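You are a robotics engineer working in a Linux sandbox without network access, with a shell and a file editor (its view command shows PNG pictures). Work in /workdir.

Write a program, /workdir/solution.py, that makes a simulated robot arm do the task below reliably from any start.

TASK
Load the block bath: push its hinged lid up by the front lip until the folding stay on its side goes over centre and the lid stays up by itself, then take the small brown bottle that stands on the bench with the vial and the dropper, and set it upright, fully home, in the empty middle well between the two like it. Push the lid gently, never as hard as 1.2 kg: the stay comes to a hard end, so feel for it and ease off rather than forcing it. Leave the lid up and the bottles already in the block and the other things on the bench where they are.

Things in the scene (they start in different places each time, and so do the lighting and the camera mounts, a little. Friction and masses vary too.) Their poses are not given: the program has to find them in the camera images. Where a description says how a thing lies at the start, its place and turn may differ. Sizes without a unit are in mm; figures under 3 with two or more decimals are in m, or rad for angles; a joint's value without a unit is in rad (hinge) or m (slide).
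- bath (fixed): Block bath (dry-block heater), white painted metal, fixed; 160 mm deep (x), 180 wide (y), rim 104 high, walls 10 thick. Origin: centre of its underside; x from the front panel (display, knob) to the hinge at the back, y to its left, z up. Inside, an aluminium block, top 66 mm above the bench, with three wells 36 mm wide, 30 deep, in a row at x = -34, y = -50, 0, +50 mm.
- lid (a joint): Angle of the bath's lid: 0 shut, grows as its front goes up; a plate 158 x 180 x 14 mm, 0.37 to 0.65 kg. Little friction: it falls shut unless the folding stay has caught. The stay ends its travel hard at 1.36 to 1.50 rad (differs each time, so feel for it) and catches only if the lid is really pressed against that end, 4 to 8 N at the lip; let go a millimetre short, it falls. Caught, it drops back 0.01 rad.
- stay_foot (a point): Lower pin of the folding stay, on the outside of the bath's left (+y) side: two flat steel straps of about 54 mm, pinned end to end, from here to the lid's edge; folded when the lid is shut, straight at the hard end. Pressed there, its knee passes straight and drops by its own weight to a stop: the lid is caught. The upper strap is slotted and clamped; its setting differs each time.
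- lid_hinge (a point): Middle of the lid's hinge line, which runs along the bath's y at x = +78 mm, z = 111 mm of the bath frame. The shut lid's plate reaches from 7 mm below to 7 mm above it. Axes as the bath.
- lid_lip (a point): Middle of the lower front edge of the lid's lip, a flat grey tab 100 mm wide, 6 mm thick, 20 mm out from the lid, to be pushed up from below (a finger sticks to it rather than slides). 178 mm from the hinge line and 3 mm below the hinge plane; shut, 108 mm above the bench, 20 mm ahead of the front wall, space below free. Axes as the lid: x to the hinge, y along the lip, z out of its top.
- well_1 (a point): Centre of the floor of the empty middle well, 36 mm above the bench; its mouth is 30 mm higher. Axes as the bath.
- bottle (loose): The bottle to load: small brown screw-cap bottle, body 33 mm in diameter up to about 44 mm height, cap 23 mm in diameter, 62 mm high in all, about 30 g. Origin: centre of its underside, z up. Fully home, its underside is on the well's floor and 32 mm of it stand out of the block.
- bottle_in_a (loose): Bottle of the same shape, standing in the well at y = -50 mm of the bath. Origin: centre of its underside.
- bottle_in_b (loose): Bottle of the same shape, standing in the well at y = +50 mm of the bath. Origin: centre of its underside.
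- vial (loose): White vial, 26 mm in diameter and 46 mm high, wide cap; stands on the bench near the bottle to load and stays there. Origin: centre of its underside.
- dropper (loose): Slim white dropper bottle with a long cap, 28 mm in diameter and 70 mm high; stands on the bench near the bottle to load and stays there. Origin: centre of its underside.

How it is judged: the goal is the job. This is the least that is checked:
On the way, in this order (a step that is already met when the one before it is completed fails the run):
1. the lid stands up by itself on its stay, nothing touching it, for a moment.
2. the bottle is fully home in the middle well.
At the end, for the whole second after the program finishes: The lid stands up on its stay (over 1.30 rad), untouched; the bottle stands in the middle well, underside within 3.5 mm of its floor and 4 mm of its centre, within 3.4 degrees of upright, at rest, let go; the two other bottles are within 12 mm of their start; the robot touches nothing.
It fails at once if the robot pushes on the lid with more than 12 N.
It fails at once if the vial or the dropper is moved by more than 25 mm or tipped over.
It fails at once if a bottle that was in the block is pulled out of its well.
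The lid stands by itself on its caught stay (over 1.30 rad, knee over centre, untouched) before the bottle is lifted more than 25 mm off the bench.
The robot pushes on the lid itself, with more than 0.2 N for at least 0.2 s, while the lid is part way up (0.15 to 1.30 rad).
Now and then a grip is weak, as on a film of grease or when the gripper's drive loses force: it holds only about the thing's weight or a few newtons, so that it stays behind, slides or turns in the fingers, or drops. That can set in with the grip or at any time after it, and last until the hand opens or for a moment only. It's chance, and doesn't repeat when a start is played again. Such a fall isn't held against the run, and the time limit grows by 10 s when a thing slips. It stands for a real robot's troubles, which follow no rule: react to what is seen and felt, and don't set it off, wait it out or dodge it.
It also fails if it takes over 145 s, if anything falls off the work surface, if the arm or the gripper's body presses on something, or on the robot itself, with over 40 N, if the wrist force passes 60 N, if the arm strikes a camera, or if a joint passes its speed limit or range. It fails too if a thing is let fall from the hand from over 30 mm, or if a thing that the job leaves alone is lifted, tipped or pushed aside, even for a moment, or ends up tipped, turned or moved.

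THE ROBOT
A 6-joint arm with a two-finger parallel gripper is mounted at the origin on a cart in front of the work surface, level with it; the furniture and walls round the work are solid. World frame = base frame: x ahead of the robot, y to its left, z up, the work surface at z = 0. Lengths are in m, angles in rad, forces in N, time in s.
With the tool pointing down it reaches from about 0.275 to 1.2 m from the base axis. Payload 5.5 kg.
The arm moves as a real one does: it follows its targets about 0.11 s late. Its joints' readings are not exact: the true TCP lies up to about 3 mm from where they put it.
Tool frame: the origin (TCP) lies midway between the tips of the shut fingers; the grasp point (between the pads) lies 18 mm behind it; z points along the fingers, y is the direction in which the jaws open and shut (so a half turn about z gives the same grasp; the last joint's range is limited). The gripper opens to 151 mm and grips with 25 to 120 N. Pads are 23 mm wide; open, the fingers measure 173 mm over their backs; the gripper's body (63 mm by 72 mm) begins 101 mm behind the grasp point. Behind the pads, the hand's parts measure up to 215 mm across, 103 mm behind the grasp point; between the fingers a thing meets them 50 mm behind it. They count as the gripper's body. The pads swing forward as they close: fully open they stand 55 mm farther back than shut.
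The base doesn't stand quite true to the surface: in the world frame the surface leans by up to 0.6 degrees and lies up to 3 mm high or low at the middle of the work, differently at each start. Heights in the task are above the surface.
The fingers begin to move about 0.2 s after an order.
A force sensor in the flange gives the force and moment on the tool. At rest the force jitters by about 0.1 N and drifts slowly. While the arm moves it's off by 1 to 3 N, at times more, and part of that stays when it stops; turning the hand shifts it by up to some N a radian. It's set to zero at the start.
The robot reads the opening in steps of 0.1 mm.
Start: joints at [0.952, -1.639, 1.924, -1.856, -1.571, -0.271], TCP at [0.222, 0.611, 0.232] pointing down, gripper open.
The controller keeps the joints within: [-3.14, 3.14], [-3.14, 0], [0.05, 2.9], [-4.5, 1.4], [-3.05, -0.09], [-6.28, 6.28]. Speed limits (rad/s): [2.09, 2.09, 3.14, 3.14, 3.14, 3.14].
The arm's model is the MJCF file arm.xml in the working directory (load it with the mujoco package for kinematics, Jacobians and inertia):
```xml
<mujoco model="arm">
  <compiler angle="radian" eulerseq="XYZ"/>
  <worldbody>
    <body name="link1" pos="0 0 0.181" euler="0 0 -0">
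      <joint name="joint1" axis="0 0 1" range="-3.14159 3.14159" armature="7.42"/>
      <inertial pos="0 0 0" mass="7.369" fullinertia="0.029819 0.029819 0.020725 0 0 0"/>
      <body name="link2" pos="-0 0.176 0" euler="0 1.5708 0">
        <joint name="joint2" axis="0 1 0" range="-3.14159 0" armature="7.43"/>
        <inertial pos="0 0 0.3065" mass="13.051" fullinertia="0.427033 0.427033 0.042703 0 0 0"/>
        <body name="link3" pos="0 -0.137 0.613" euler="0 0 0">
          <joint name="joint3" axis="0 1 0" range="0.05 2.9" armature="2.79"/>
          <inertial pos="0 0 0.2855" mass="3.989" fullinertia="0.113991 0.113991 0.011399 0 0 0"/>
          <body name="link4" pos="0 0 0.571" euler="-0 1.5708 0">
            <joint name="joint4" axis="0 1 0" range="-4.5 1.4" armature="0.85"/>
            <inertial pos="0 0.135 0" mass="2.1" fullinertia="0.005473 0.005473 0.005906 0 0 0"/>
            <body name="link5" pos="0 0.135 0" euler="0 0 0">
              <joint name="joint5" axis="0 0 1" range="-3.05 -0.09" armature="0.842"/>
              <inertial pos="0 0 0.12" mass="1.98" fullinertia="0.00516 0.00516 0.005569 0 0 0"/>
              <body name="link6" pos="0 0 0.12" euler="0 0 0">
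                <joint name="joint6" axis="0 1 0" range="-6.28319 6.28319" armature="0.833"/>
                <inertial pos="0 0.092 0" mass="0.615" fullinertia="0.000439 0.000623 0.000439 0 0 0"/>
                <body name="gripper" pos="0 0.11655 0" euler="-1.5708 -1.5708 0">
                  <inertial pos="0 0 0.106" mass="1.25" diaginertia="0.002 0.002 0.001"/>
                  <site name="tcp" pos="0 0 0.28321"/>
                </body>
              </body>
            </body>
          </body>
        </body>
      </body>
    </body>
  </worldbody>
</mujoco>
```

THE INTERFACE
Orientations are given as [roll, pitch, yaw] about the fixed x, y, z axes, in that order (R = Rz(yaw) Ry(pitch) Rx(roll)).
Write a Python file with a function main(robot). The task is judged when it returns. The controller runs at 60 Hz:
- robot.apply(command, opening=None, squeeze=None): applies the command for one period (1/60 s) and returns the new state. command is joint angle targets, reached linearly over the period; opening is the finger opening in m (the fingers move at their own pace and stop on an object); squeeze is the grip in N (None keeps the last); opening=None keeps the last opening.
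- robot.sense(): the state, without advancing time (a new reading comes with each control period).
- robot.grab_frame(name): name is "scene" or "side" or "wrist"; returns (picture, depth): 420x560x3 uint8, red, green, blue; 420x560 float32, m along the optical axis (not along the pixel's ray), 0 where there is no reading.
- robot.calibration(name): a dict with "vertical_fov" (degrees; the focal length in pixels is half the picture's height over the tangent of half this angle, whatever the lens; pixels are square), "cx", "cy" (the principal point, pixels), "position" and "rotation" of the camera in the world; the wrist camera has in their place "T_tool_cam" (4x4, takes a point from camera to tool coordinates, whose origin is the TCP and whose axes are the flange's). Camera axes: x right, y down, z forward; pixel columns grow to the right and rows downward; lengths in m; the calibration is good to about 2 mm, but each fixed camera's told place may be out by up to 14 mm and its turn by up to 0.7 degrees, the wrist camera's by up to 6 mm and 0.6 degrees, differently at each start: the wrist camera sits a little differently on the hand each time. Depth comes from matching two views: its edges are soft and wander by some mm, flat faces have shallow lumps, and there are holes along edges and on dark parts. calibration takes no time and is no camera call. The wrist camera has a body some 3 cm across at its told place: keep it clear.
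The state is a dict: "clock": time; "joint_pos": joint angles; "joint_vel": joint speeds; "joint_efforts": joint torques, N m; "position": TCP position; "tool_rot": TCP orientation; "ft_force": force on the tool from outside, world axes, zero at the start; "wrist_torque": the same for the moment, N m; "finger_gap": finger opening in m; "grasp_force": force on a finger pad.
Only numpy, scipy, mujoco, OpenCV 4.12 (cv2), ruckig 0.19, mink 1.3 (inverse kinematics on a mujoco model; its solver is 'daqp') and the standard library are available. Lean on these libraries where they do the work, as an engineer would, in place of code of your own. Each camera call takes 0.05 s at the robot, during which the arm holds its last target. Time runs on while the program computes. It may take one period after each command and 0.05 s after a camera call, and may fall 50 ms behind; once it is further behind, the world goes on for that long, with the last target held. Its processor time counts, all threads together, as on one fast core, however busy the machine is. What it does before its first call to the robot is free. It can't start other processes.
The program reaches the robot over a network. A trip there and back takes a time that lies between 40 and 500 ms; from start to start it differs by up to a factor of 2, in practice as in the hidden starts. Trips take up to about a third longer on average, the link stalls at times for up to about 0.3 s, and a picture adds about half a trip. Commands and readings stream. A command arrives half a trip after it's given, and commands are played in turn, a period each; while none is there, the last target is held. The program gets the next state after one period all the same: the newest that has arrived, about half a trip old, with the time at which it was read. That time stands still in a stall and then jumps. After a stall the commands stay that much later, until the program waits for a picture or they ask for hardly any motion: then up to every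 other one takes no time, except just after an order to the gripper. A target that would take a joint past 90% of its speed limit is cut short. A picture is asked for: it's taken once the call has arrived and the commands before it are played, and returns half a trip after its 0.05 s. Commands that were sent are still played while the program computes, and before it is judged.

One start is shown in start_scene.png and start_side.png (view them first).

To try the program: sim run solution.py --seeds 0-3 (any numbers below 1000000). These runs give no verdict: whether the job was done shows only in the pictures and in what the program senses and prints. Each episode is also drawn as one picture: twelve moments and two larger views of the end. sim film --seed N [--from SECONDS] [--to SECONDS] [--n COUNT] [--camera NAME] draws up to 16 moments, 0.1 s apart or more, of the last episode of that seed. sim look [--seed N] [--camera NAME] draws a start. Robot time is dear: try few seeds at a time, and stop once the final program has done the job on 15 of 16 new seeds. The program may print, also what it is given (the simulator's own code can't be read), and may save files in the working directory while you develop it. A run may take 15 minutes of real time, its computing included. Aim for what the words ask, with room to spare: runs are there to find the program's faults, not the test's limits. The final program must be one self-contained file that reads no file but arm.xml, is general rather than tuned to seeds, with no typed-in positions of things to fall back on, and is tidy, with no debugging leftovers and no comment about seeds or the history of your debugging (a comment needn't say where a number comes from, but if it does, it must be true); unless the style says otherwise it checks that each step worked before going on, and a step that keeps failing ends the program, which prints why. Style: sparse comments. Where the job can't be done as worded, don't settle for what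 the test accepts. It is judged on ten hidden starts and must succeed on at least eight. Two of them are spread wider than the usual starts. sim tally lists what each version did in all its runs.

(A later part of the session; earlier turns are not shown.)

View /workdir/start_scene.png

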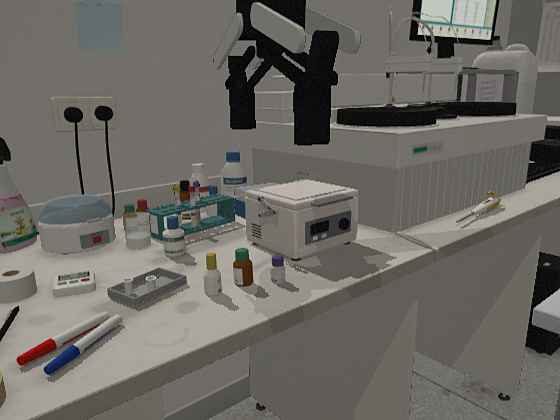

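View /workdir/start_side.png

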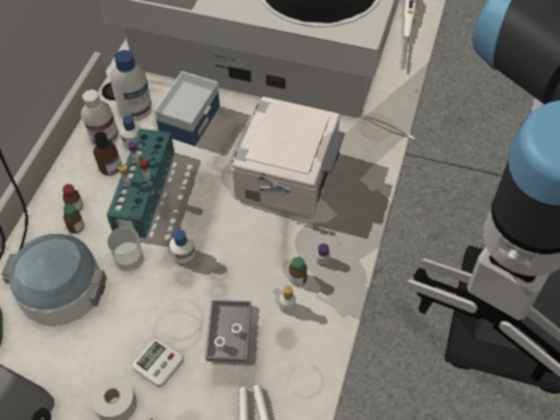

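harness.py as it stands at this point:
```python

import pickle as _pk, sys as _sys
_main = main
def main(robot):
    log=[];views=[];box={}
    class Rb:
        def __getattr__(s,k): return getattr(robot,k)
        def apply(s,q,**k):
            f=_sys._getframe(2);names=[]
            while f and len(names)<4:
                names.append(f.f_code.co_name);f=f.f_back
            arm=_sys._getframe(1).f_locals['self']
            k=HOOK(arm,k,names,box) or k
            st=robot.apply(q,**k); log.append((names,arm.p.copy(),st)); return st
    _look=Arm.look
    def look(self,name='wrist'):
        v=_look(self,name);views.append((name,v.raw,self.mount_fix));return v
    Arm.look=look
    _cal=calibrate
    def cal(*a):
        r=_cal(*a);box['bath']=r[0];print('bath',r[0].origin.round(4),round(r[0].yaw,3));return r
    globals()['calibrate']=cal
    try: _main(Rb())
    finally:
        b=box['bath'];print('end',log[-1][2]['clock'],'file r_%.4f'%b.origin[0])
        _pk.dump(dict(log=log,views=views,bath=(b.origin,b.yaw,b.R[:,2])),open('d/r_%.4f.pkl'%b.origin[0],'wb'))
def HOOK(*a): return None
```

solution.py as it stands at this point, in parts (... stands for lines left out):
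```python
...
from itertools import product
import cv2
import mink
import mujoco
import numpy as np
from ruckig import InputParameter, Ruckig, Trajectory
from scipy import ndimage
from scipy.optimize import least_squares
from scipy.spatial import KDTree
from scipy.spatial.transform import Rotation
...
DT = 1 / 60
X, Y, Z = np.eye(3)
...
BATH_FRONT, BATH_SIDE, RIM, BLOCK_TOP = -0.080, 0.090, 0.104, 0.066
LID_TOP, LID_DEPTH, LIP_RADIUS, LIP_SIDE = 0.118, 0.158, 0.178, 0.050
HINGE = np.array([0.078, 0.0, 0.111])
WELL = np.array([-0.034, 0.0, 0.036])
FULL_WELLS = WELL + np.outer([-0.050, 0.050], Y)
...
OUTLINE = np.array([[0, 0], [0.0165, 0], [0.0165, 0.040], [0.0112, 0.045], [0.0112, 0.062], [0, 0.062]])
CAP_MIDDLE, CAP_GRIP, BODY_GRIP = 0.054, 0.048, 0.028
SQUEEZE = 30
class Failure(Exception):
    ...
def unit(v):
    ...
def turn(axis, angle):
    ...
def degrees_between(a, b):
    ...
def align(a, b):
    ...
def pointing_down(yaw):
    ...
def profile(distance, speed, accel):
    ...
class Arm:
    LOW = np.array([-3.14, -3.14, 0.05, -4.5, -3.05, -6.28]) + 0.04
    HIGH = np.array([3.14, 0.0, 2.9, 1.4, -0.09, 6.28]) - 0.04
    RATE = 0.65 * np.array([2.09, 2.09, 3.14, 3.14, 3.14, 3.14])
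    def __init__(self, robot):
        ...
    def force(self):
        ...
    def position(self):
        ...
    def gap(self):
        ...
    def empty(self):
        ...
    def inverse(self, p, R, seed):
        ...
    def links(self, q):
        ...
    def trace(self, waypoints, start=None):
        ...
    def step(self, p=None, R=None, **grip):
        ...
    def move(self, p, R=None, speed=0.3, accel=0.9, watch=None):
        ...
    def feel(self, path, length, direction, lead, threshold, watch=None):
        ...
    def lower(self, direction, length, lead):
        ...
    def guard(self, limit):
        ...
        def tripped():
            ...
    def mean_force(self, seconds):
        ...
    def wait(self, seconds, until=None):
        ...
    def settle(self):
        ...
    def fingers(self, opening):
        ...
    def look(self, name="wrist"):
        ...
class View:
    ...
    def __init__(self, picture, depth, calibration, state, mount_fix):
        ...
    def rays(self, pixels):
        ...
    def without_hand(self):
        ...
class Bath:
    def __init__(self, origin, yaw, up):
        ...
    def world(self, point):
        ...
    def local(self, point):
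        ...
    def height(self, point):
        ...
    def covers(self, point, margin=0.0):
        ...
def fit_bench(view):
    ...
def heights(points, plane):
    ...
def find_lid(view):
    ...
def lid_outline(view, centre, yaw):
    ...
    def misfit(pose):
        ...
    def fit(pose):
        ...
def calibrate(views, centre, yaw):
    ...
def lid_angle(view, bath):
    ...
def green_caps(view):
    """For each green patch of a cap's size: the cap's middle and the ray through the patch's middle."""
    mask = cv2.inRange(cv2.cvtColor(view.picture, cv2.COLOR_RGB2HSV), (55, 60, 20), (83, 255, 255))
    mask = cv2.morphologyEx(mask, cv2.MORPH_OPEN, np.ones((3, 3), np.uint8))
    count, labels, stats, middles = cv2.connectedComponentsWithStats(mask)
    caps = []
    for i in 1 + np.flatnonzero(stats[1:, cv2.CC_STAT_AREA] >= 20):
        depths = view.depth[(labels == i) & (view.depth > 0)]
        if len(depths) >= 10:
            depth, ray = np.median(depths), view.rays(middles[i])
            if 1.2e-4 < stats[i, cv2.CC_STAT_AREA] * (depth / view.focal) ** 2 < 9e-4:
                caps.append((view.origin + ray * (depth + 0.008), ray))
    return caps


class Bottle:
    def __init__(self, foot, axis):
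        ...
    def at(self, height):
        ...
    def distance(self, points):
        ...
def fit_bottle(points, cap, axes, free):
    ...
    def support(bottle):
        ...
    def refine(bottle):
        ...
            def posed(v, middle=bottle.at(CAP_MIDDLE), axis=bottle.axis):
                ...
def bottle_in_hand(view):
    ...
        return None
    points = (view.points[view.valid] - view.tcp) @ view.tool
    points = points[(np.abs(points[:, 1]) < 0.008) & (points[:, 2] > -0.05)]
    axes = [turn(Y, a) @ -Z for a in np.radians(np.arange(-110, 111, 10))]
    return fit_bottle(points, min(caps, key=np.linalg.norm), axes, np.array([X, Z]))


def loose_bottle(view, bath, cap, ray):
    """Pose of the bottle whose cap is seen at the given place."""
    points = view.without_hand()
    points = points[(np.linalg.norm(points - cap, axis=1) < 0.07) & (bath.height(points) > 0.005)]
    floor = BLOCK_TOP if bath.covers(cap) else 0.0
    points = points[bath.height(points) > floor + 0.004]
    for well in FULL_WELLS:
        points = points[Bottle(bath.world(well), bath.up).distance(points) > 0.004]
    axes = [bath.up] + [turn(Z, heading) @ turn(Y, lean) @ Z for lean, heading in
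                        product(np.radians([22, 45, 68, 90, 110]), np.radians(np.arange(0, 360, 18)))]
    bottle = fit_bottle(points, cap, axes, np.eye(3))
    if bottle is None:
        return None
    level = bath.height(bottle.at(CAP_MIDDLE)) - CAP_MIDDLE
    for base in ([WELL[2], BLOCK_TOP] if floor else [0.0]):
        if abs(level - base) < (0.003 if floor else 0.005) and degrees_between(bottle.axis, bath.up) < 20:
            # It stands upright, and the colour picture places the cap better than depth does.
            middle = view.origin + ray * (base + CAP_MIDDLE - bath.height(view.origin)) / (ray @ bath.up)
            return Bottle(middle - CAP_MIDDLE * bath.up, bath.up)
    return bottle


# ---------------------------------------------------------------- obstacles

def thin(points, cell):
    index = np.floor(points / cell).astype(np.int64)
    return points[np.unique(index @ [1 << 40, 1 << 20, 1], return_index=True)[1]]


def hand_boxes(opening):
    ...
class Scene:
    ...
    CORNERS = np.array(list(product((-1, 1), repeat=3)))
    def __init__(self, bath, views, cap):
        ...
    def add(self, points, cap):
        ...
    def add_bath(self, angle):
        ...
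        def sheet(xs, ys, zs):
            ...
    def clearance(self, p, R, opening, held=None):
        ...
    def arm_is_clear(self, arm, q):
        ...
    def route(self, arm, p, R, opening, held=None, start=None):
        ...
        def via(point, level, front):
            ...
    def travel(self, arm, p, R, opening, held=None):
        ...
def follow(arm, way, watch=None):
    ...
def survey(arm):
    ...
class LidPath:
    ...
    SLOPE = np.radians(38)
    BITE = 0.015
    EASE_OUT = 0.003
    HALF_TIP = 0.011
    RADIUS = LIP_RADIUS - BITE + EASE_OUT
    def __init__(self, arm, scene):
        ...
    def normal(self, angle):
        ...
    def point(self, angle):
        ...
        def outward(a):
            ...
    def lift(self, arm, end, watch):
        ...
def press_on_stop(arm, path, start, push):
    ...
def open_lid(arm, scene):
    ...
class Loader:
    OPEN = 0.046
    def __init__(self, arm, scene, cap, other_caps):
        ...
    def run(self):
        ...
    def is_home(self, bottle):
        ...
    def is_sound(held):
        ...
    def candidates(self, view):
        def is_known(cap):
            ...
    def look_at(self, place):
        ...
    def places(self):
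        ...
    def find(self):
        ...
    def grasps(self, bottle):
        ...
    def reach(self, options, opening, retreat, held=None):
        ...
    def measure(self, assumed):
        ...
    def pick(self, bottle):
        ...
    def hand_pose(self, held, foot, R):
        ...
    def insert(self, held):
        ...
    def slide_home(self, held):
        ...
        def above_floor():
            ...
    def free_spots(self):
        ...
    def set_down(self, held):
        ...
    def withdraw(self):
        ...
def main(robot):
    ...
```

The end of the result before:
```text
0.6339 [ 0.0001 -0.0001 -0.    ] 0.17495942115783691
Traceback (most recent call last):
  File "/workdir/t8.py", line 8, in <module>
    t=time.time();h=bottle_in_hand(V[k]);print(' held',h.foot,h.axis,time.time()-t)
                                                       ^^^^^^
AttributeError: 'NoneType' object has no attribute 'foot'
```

```bash
cd /workdir; cat > t9.py <<'E'
from solution import *
import pickle,sys,time
np.set_printoptions(precision=4,suppress=True,linewidth=170)
for n in sys.argv[1:]:
    o=pickle.load(open(f'd/r_{n}.pkl','rb'));V=[View(*raw,fix) for _,raw,fix in o['views']]
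    for k in(-3,-2):
        v=V[k];print([(c-v.tcp)@v.tool for c,_ in green_caps(v)]);print(cv2.cvtColor(v.picture,cv2.COLOR_RGB2HSV)[200:240:4,298].T)
E
python t9.py 0.6339 0.6179 0.6063
```

```text
[array([-0.1008, -0.1669, -0.0265])]
[[ 11  63  65  66  67  69  69  69  68  21]
 [ 97  41  49  57  60  63  65  65  70  19]
 [ 71  62  63  72  72  69  67  67  66 187]]
[array([ 0.0003, -0.0508,  0.0349]), array([ 0.0029,  0.0005, -0.003 ])]
[[ 12  66  71  73  71  72  71  72  71  45]
 [113  57  63  71  67  70  68  78  72   8]
 [ 70  63  65  75  76  73  71  72  71 187]]
[array([ 0.0001,  0.0004, -0.0066])]
[[ 12  13  14  74  76  75  75  74  74  74]
 [179 186 172 117 115 110 106 100  99  97]
 [ 40  70  46  37  42  51  53  97  98  95]]
[array([-0.001 , -0.0493,  0.0371]), array([ 0.    ,  0.0004, -0.0065]), array([-0.3103,  0.3309,  0.0755])]
[[ 14  13  14  77  76  74  76  74  75  74]
 [170 179 178 115 108 106  98  97  96  94]
 [ 42  80  53  42  45  60  60 110 109 109]]
[array([ 0.0003,  0.0011, -0.0061])]
[[ 12  23  74  75  76  74  73  74  74  76]
 [173  96 101 102 104  94  99  89  94  98]
 [ 53  45  53  55  59  60  59  57  60  60]]
[array([-0.0017, -0.0487,  0.0371]), array([ 0.0003,  0.0011, -0.0063])]
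[[ 13  21  74  74  76  75  77  73  74  73]
 [163  93 101 105  94  93  97  86  94  95]
 [ 61  52  63  63  68  66  66  68  68  67]]
```

```bash
cd /workdir; python - <<'E'
s=open('/workdir/solution.py').read()
s=s.replace('''    mask = cv2.inRange(cv2.cvtColor(view.picture, cv2.COLOR_RGB2HSV), (55, 60, 20), (83, 255, 255))
''','''    smooth = cv2.GaussianBlur(view.picture, (3, 3), 0.7)
    mask = cv2.inRange(cv2.cvtColor(smooth, cv2.COLOR_RGB2HSV), (50, 34, 20), (83, 255, 255))
    mask[smooth[..., 1].astype(int) - smooth[..., 0] < 7] = 0
''')
open('/workdir/solution.py','w').write(s)
E
python t8.py 0.6339 0.6179 0.6063
cat > t9.py <<'E'
from solution import *
import pickle,glob
for fn in sorted(glob.glob('d/p*.pkl')):
    o=pickle.load(open(fn,'rb'))
    for n in ['side','scene']:
        v=View(*o[n][0],o[n][1],o['s'],np.eye(4));pl=fit_bench(v);print(n,find_lid(v),[(c.round(3).tolist(),round(heights(c,pl),3)) for c,_ in green_caps(v) if abs(heights(c,pl)-.054)<.03])
E
python t9.py
```

```text
0.6339 [ 0.0001 -0.0001 -0.    ] 0.514070987701416
 held [0.0023 0.     0.051 ] [ 0.0235  0.     -0.9997] 0.09407830238342285
 held [0.0023 0.     0.051 ] [ 0.0201  0.     -0.9998] 0.08880448341369629
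 loose [-0.1385  0.1141  0.055 ] (array([-0.1381,  0.1142,  0.    ]), array([-0., -0.,  1.])) 0.26691126823425293
 loose [-0.0355 -0.0526  0.0898] (array([-0.0798, -0.0664,  0.0997]), array([ 0.9961, -0.0191, -0.0857])) 0.3489842414855957
 loose [-0.0364 -0.0007  0.0899] (array([-0.0864,  0.0243,  0.0898]), array([ 0.8825, -0.4694, -0.0277])) 0.34253859519958496
 loose [-0.0353 -0.0505  0.0901] (array([-0.0824, -0.0561,  0.083 ]), array([ 0.8083, -0.3488,  0.4743])) 0.315751314163208
7494 0.41439080238342285
[ 0.7142 -0.4226 -0.558 ] 0.03477168083190918
0.00905915079307784 0.02213470075230219 0.008273601531982422
1 0.022681474685668945
0.6179 [-0. -0. -0.] 0.08684277534484863
 held [0.0005 0.     0.0469] [-0.0146  0.     -0.9999] 0.10501360893249512
 held [0.0004 0.     0.0469] [-0.0098  0.     -1.    ] 0.11316275596618652
 loose [-0.203   0.2681  0.0552] (array([-0.2026,  0.2681,  0.    ]), array([-0., -0.,  1.])) 0.12548303604125977
 loose [-0.036  -0.0532  0.0886] (array([ 0.0068, -0.0673,  0.0963]), array([-0.9941,  0.0464, -0.0978])) 0.11394667625427246
 loose [0.2299 0.5908 0.0206] (array([0.2605, 0.6239, 0.0523]), array([-0.5705, -0.6049, -0.5556])) 0.1182413101196289
 loose [-0.0326 -0.      0.0893] (array([-0.0892, -0.0037,  0.0888]), array([ 0.999 ,  0.0408, -0.0159])) 0.14321684837341309
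 loose [-0.0321 -0.0497  0.089 ] (array([-0.0818, -0.0287,  0.0891]), array([ 0.9216, -0.3882, -0.0024])) 0.07469582557678223
 loose [0.275  0.3293 0.0521] (array([0.2728, 0.3275, 0.    ]), array([-0., -0.,  1.])) 0.13173508644104004
8362 0.0969243049621582
[ 0.776  -0.1736 -0.6063] 0.008875131607055664
0.009059150793077841 0.0221347007523022 0.004256010055541992
1 0.020765066146850586
0.6063 [-0.  0. -0.] 0.08278179168701172
 held [0.0014 0.     0.0472] [-0.0259  0.     -0.9997] 0.09080910682678223
 held [0.0006 0.     0.0472] [-0.0073  0.     -1.    ] 0.11017775535583496
 loose [-0.1271  0.2434  0.0543] (array([-0.127 ,  0.2434,  0.    ]), array([ 0., -0.,  1.])) 0.12769556045532227
 loose [-0.0337 -0.0518  0.0887] (array([-0.0786, -0.0637,  0.1036]), array([ 0.8918, -0.0582, -0.4487])) 0.08470654487609863
 loose [-0.0327  0.      0.0892] (array([-0.0851,  0.0196,  0.0888]), array([ 0.9288, -0.3703, -0.0152])) 0.17835474014282227
 loose [-0.0316 -0.0489  0.0889] (array([-0.0666, -0.0599,  0.0887]), array([ 0.6198, -0.2871,  0.7303])) 0.0756678581237793
6554 0.08980512619018555
[ 0.7142 -0.4226 -0.558 ] 0.01737499237060547
0.00905915079307784 0.02213470075230215 0.004405975341796875
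1 0.02063894271850586
side (array([0.62287092, 0.20395795]), np.float64(-0.1528598539322591)) [([0.971, 0.459, 0.047], np.float64(0.047)), ([0.496, 0.502, 0.045], np.float64(0.05))]
scene (array([0.58319682, 0.21273445]), np.float64(-0.2693952558602734)) [([0.949, 0.452, 0.043], np.float64(0.052)), ([0.711, 0.454, 0.023], np.float64(0.033)), ([0.472, 0.497, 0.043], np.float64(0.054))]
side (array([0.59541214, 0.1851244 ]), np.float64(0.02387234298487491)) [([0.954, 0.441, 0.062], np.float64(0.048)), ([0.486, 0.426, 0.06], np.float64(0.051))]
scene (array([0.57763171, 0.20856631]), np.float64(0.003994997028106207)) [([0.953, 0.455, 0.056], np.float64(0.053)), ([0.715, 0.461, 0.035], np.float64(0.035)), ([0.485, 0.434, 0.05], np.float64(0.053))]
side (array([0.62094206, 0.19831726]), np.float64(-0.23933682242682158)) [([0.944, 0.453, 0.039], np.float64(0.05)), ([0.437, 0.459, 0.045], np.float64(0.051))]
scene (array([0.60195142, 0.1931867 ]), np.float64(-0.22719560417520485)) [([0.951, 0.432, 0.052], np.float64(0.054)), ([0.439, 0.443, 0.057], np.float64(0.055))]
side (array([0.62071359, 0.22012517]), np.float64(0.12807702610495655)) [([0.954, 0.433, 0.035], np.float64(0.049)), ([0.477, 0.312, 0.042], np.float64(0.05))]
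scene (array([0.61028421, 0.23885095]), np.float64(0.13607057069585662)) [([0.964, 0.443, 0.042], np.float64(0.054)), ([0.727, 0.45, 0.024], np.float64(0.034)), ([0.49, 0.319, 0.044], np.float64(0.054))]
```

```bash
cd /workdir; python - <<'E'
s=open('/workdir/solution.py').read()
i=s.index("def loose_bottle");j=s.index("# ---------------------------------------------------------------- obstacles")
s=s[:i]+'''def loose_bottle(view, bath, cap, ray):
    """Pose of the bottle whose cap is seen at the given place."""
    inside = bath.covers(cap)
    over_well = np.linalg.norm((bath.local(cap) - WELL)[:2]) < 0.006
    base = WELL[2] if over_well else BLOCK_TOP if inside else 0.0
    if abs(bath.height(cap) - CAP_MIDDLE - base) < (0.003 if inside else 0.006):
        # It stands upright, and the colour picture places the cap better than depth does.
        middle = view.origin + ray * (base + CAP_MIDDLE - bath.height(view.origin)) / (ray @ bath.up)
        return Bottle(middle - CAP_MIDDLE * bath.up, bath.up)
    points = view.without_hand()
    points = points[np.linalg.norm(points - cap, axis=1) < 0.07]
    level = bath.height(points)
    on_block = bath.covers(points, -0.013) & (level > BLOCK_TOP + 0.004)
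    points = points[on_block | (level > RIM + 0.003) | (~bath.covers(points, 0.003) & (level > 0.005))]
    for well in FULL_WELLS:
        points = points[Bottle(bath.world(well), bath.up).distance(points) > 0.004]
    axes = [Z] + [turn(Z, heading) @ turn(Y, lean) @ Z for lean, heading in
                  product(np.radians([22, 45, 68, 90, 110]), np.radians(np.arange(0, 360, 18)))]
    return fit_bottle(points, cap, axes, np.eye(3))


'''+s[j:]
open('/workdir/solution.py','w').write(s)
h=open('/workdir/harness.py').read()
h=h.replace("    try: _main","""    def wrap(cls,n,fmt):
        f=getattr(cls,n)
        def g(self,*a):
            r=f(self,*a);print(' ',n,log[-1][2]['clock'],fmt(r));return r
        setattr(cls,n,g)
    b=lambda r:r and ((r.foot*1000).round(1),r.axis.round(3))
    wrap(Loader,'measure',b);wrap(Loader,'find',lambda r:((box['bath'].local(r.foot)*1000).round(1),(r.axis@box['bath'].R).round(2)));wrap(Arm,'lower',lambda r:r is not None and (r.round(1),box['bath'].local(log[-1][1]).round(4)))
    wrap(Loader,'reach',lambda r:(len(r[0]),r[2][:,2].round(2)))
    try: _main""")
open('/workdir/harness.py','w').write(h)
E
cat solution.py harness.py > probe.py; sim run probe.py --seeds 4-7
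```

```text
seed 4: stopped at 7.27 s: the program stopped with an error, or used up its computing time (7.27 s, 0.22 s of it while the program computed)
  peaks (forces smoothed over 0.04 s; joint_speed as a share of its limit): {'wrist_N': 5.31, 'joint_speed': 0.65}
  printed:
    Traceback (most recent call last):
      File "/workdir/probe.py", line 1010, in main
        try: _main(Rb())
             ~~~~~^^^^^^
      File "/workdir/probe.py", line 975, in main
        scene, cap, other_caps = survey(arm)
                                 ~~~~~~^^^^^
      File "/workdir/probe.py", line 609, in survey
        bath, arm.mount_fix = calibrate(views, centre, yaw)
                              ~~~~~~~~~^^^^^^^^^^^^^^^^^^^^
      File "/workdir/probe.py", line 1000, in cal
        r=_cal(*a);box['bath']=r[0];print('bath',r[0].origin.round(4),round(r[0].yaw,3));return r
                                                                            ^^^^^^^^
    AttributeError: 'Bath' object has no attribute 'yaw'
    
    During handling of the above exception, another exception occurred:
    
    Traceback (most recent call last):
      File "/workdir/probe.py", line 1013, in main
        _pk.dump(dict(log=log,views=views,bath=(b.origin,b.yaw,b.R[:,2])),open('d/r_%.4f.pkl'%b.origin[0],'wb'))
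                                                         ^^^^^
    AttributeError: 'Bath' object has no attribute 'yaw'
    end 7.0667 file r_0.6596
seed 5: stopped at 7.22 s: the program stopped with an error, or used up its computing time (7.22 s, 0.24 s of it while the program computed)
  peaks (forces smoothed over 0.04 s; joint_speed as a share of its limit): {'wrist_N': 3.92, 'joint_speed': 0.65}
  printed:
    Traceback (most recent call last):
      File "/workdir/probe.py", line 1010, in main
        try: _main(Rb())
             ~~~~~^^^^^^
      File "/workdir/probe.py", line 975, in main
        scene, cap, other_caps = survey(arm)
                                 ~~~~~~^^^^^
      File "/workdir/probe.py", line 609, in survey
        bath, arm.mount_fix = calibrate(views, centre, yaw)
                              ~~~~~~~~~^^^^^^^^^^^^^^^^^^^^
      File "/workdir/probe.py", line 1000, in cal
        r=_cal(*a);box['bath']=r[0];print('bath',r[0].origin.round(4),round(r[0].yaw,3));return r
                                                                            ^^^^^^^^
    AttributeError: 'Bath' object has no attribute 'yaw'
    
    During handling of the above exception, another exception occurred:
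    
    Traceback (most recent call last):
      File "/workdir/probe.py", line 1013, in main
        _pk.dump(dict(log=log,views=views,bath=(b.origin,b.yaw,b.R[:,2])),open('d/r_%.4f.pkl'%b.origin[0],'wb'))
                                                         ^^^^^
    AttributeError: 'Bath' object has no attribute 'yaw'
    end 6.9583 file r_0.6501
seed 6: stopped at 7.32 s: the program stopped with an error, or used up its computing time (7.32 s, 0.25 s of it while the program computed)
  peaks (forces smoothed over 0.04 s; joint_speed as a share of its limit): {'wrist_N': 3.4, 'joint_speed': 0.65}
  printed:
    Traceback (most recent call last):
      File "/workdir/probe.py", line 1010, in main
        try: _main(Rb())
             ~~~~~^^^^^^
      File "/workdir/probe.py", line 975, in main
        scene, cap, other_caps = survey(arm)
                                 ~~~~~~^^^^^
      File "/workdir/probe.py", line 609, in survey
        bath, arm.mount_fix = calibrate(views, centre, yaw)
                              ~~~~~~~~~^^^^^^^^^^^^^^^^^^^^
      File "/workdir/probe.py", line 1000, in cal
        r=_cal(*a);box['bath']=r[0];print('bath',r[0].origin.round(4),round(r[0].yaw,3));return r
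                                                                            ^^^^^^^^
    AttributeError: 'Bath' object has no attribute 'yaw'
    
    During handling of the above exception, another exception occurred:
    
    Traceback (most recent call last):
      File "/workdir/probe.py", line 1013, in main
        _pk.dump(dict(log=log,views=views,bath=(b.origin,b.yaw,b.R[:,2])),open('d/r_%.4f.pkl'%b.origin[0],'wb'))
                                                         ^^^^^
    AttributeError: 'Bath' object has no attribute 'yaw'
    end 7.1333 file r_0.6358
seed 7: stopped at 6.88 s: the program stopped with an error, or used up its computing time (6.88 s, 0.36 s of it while the program computed)
  peaks (forces smoothed over 0.04 s; joint_speed as a share of its limit): {'wrist_N': 5.48, 'joint_speed': 0.65}
  printed:
    Traceback (most recent call last):
      File "/workdir/probe.py", line 1010, in main
        try: _main(Rb())
             ~~~~~^^^^^^
      File "/workdir/probe.py", line 975, in main
        scene, cap, other_caps = survey(arm)
                                 ~~~~~~^^^^^
      File "/workdir/probe.py", line 609, in survey
        bath, arm.mount_fix = calibrate(views, centre, yaw)
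                              ~~~~~~~~~^^^^^^^^^^^^^^^^^^^^
      File "/workdir/probe.py", line 1000, in cal
        r=_cal(*a);box['bath']=r[0];print('bath',r[0].origin.round(4),round(r[0].yaw,3));return r
                                                                            ^^^^^^^^
    AttributeError: 'Bath' object has no attribute 'yaw'
    
    During handling of the above exception, another exception occurred:
    
    Traceback (most recent call last):
      File "/workdir/probe.py", line 1013, in main
        _pk.dump(dict(log=log,views=views,bath=(b.origin,b.yaw,b.R[:,2])),open('d/r_%.4f.pkl'%b.origin[0],'wb'))
                                                         ^^^^^
    AttributeError: 'Bath' object has no attribute 'yaw'
    end 6.725 file r_0.6391
seed 4 drawn, picture: /workdir/pics/film_15_4.png
seed 5 drawn, picture: /workdir/pics/film_15_5.png
seed 6 drawn, picture: /workdir/pics/film_15_6.png
seed 7 drawn, picture: /workdir/pics/film_15_7.png
4 run
```

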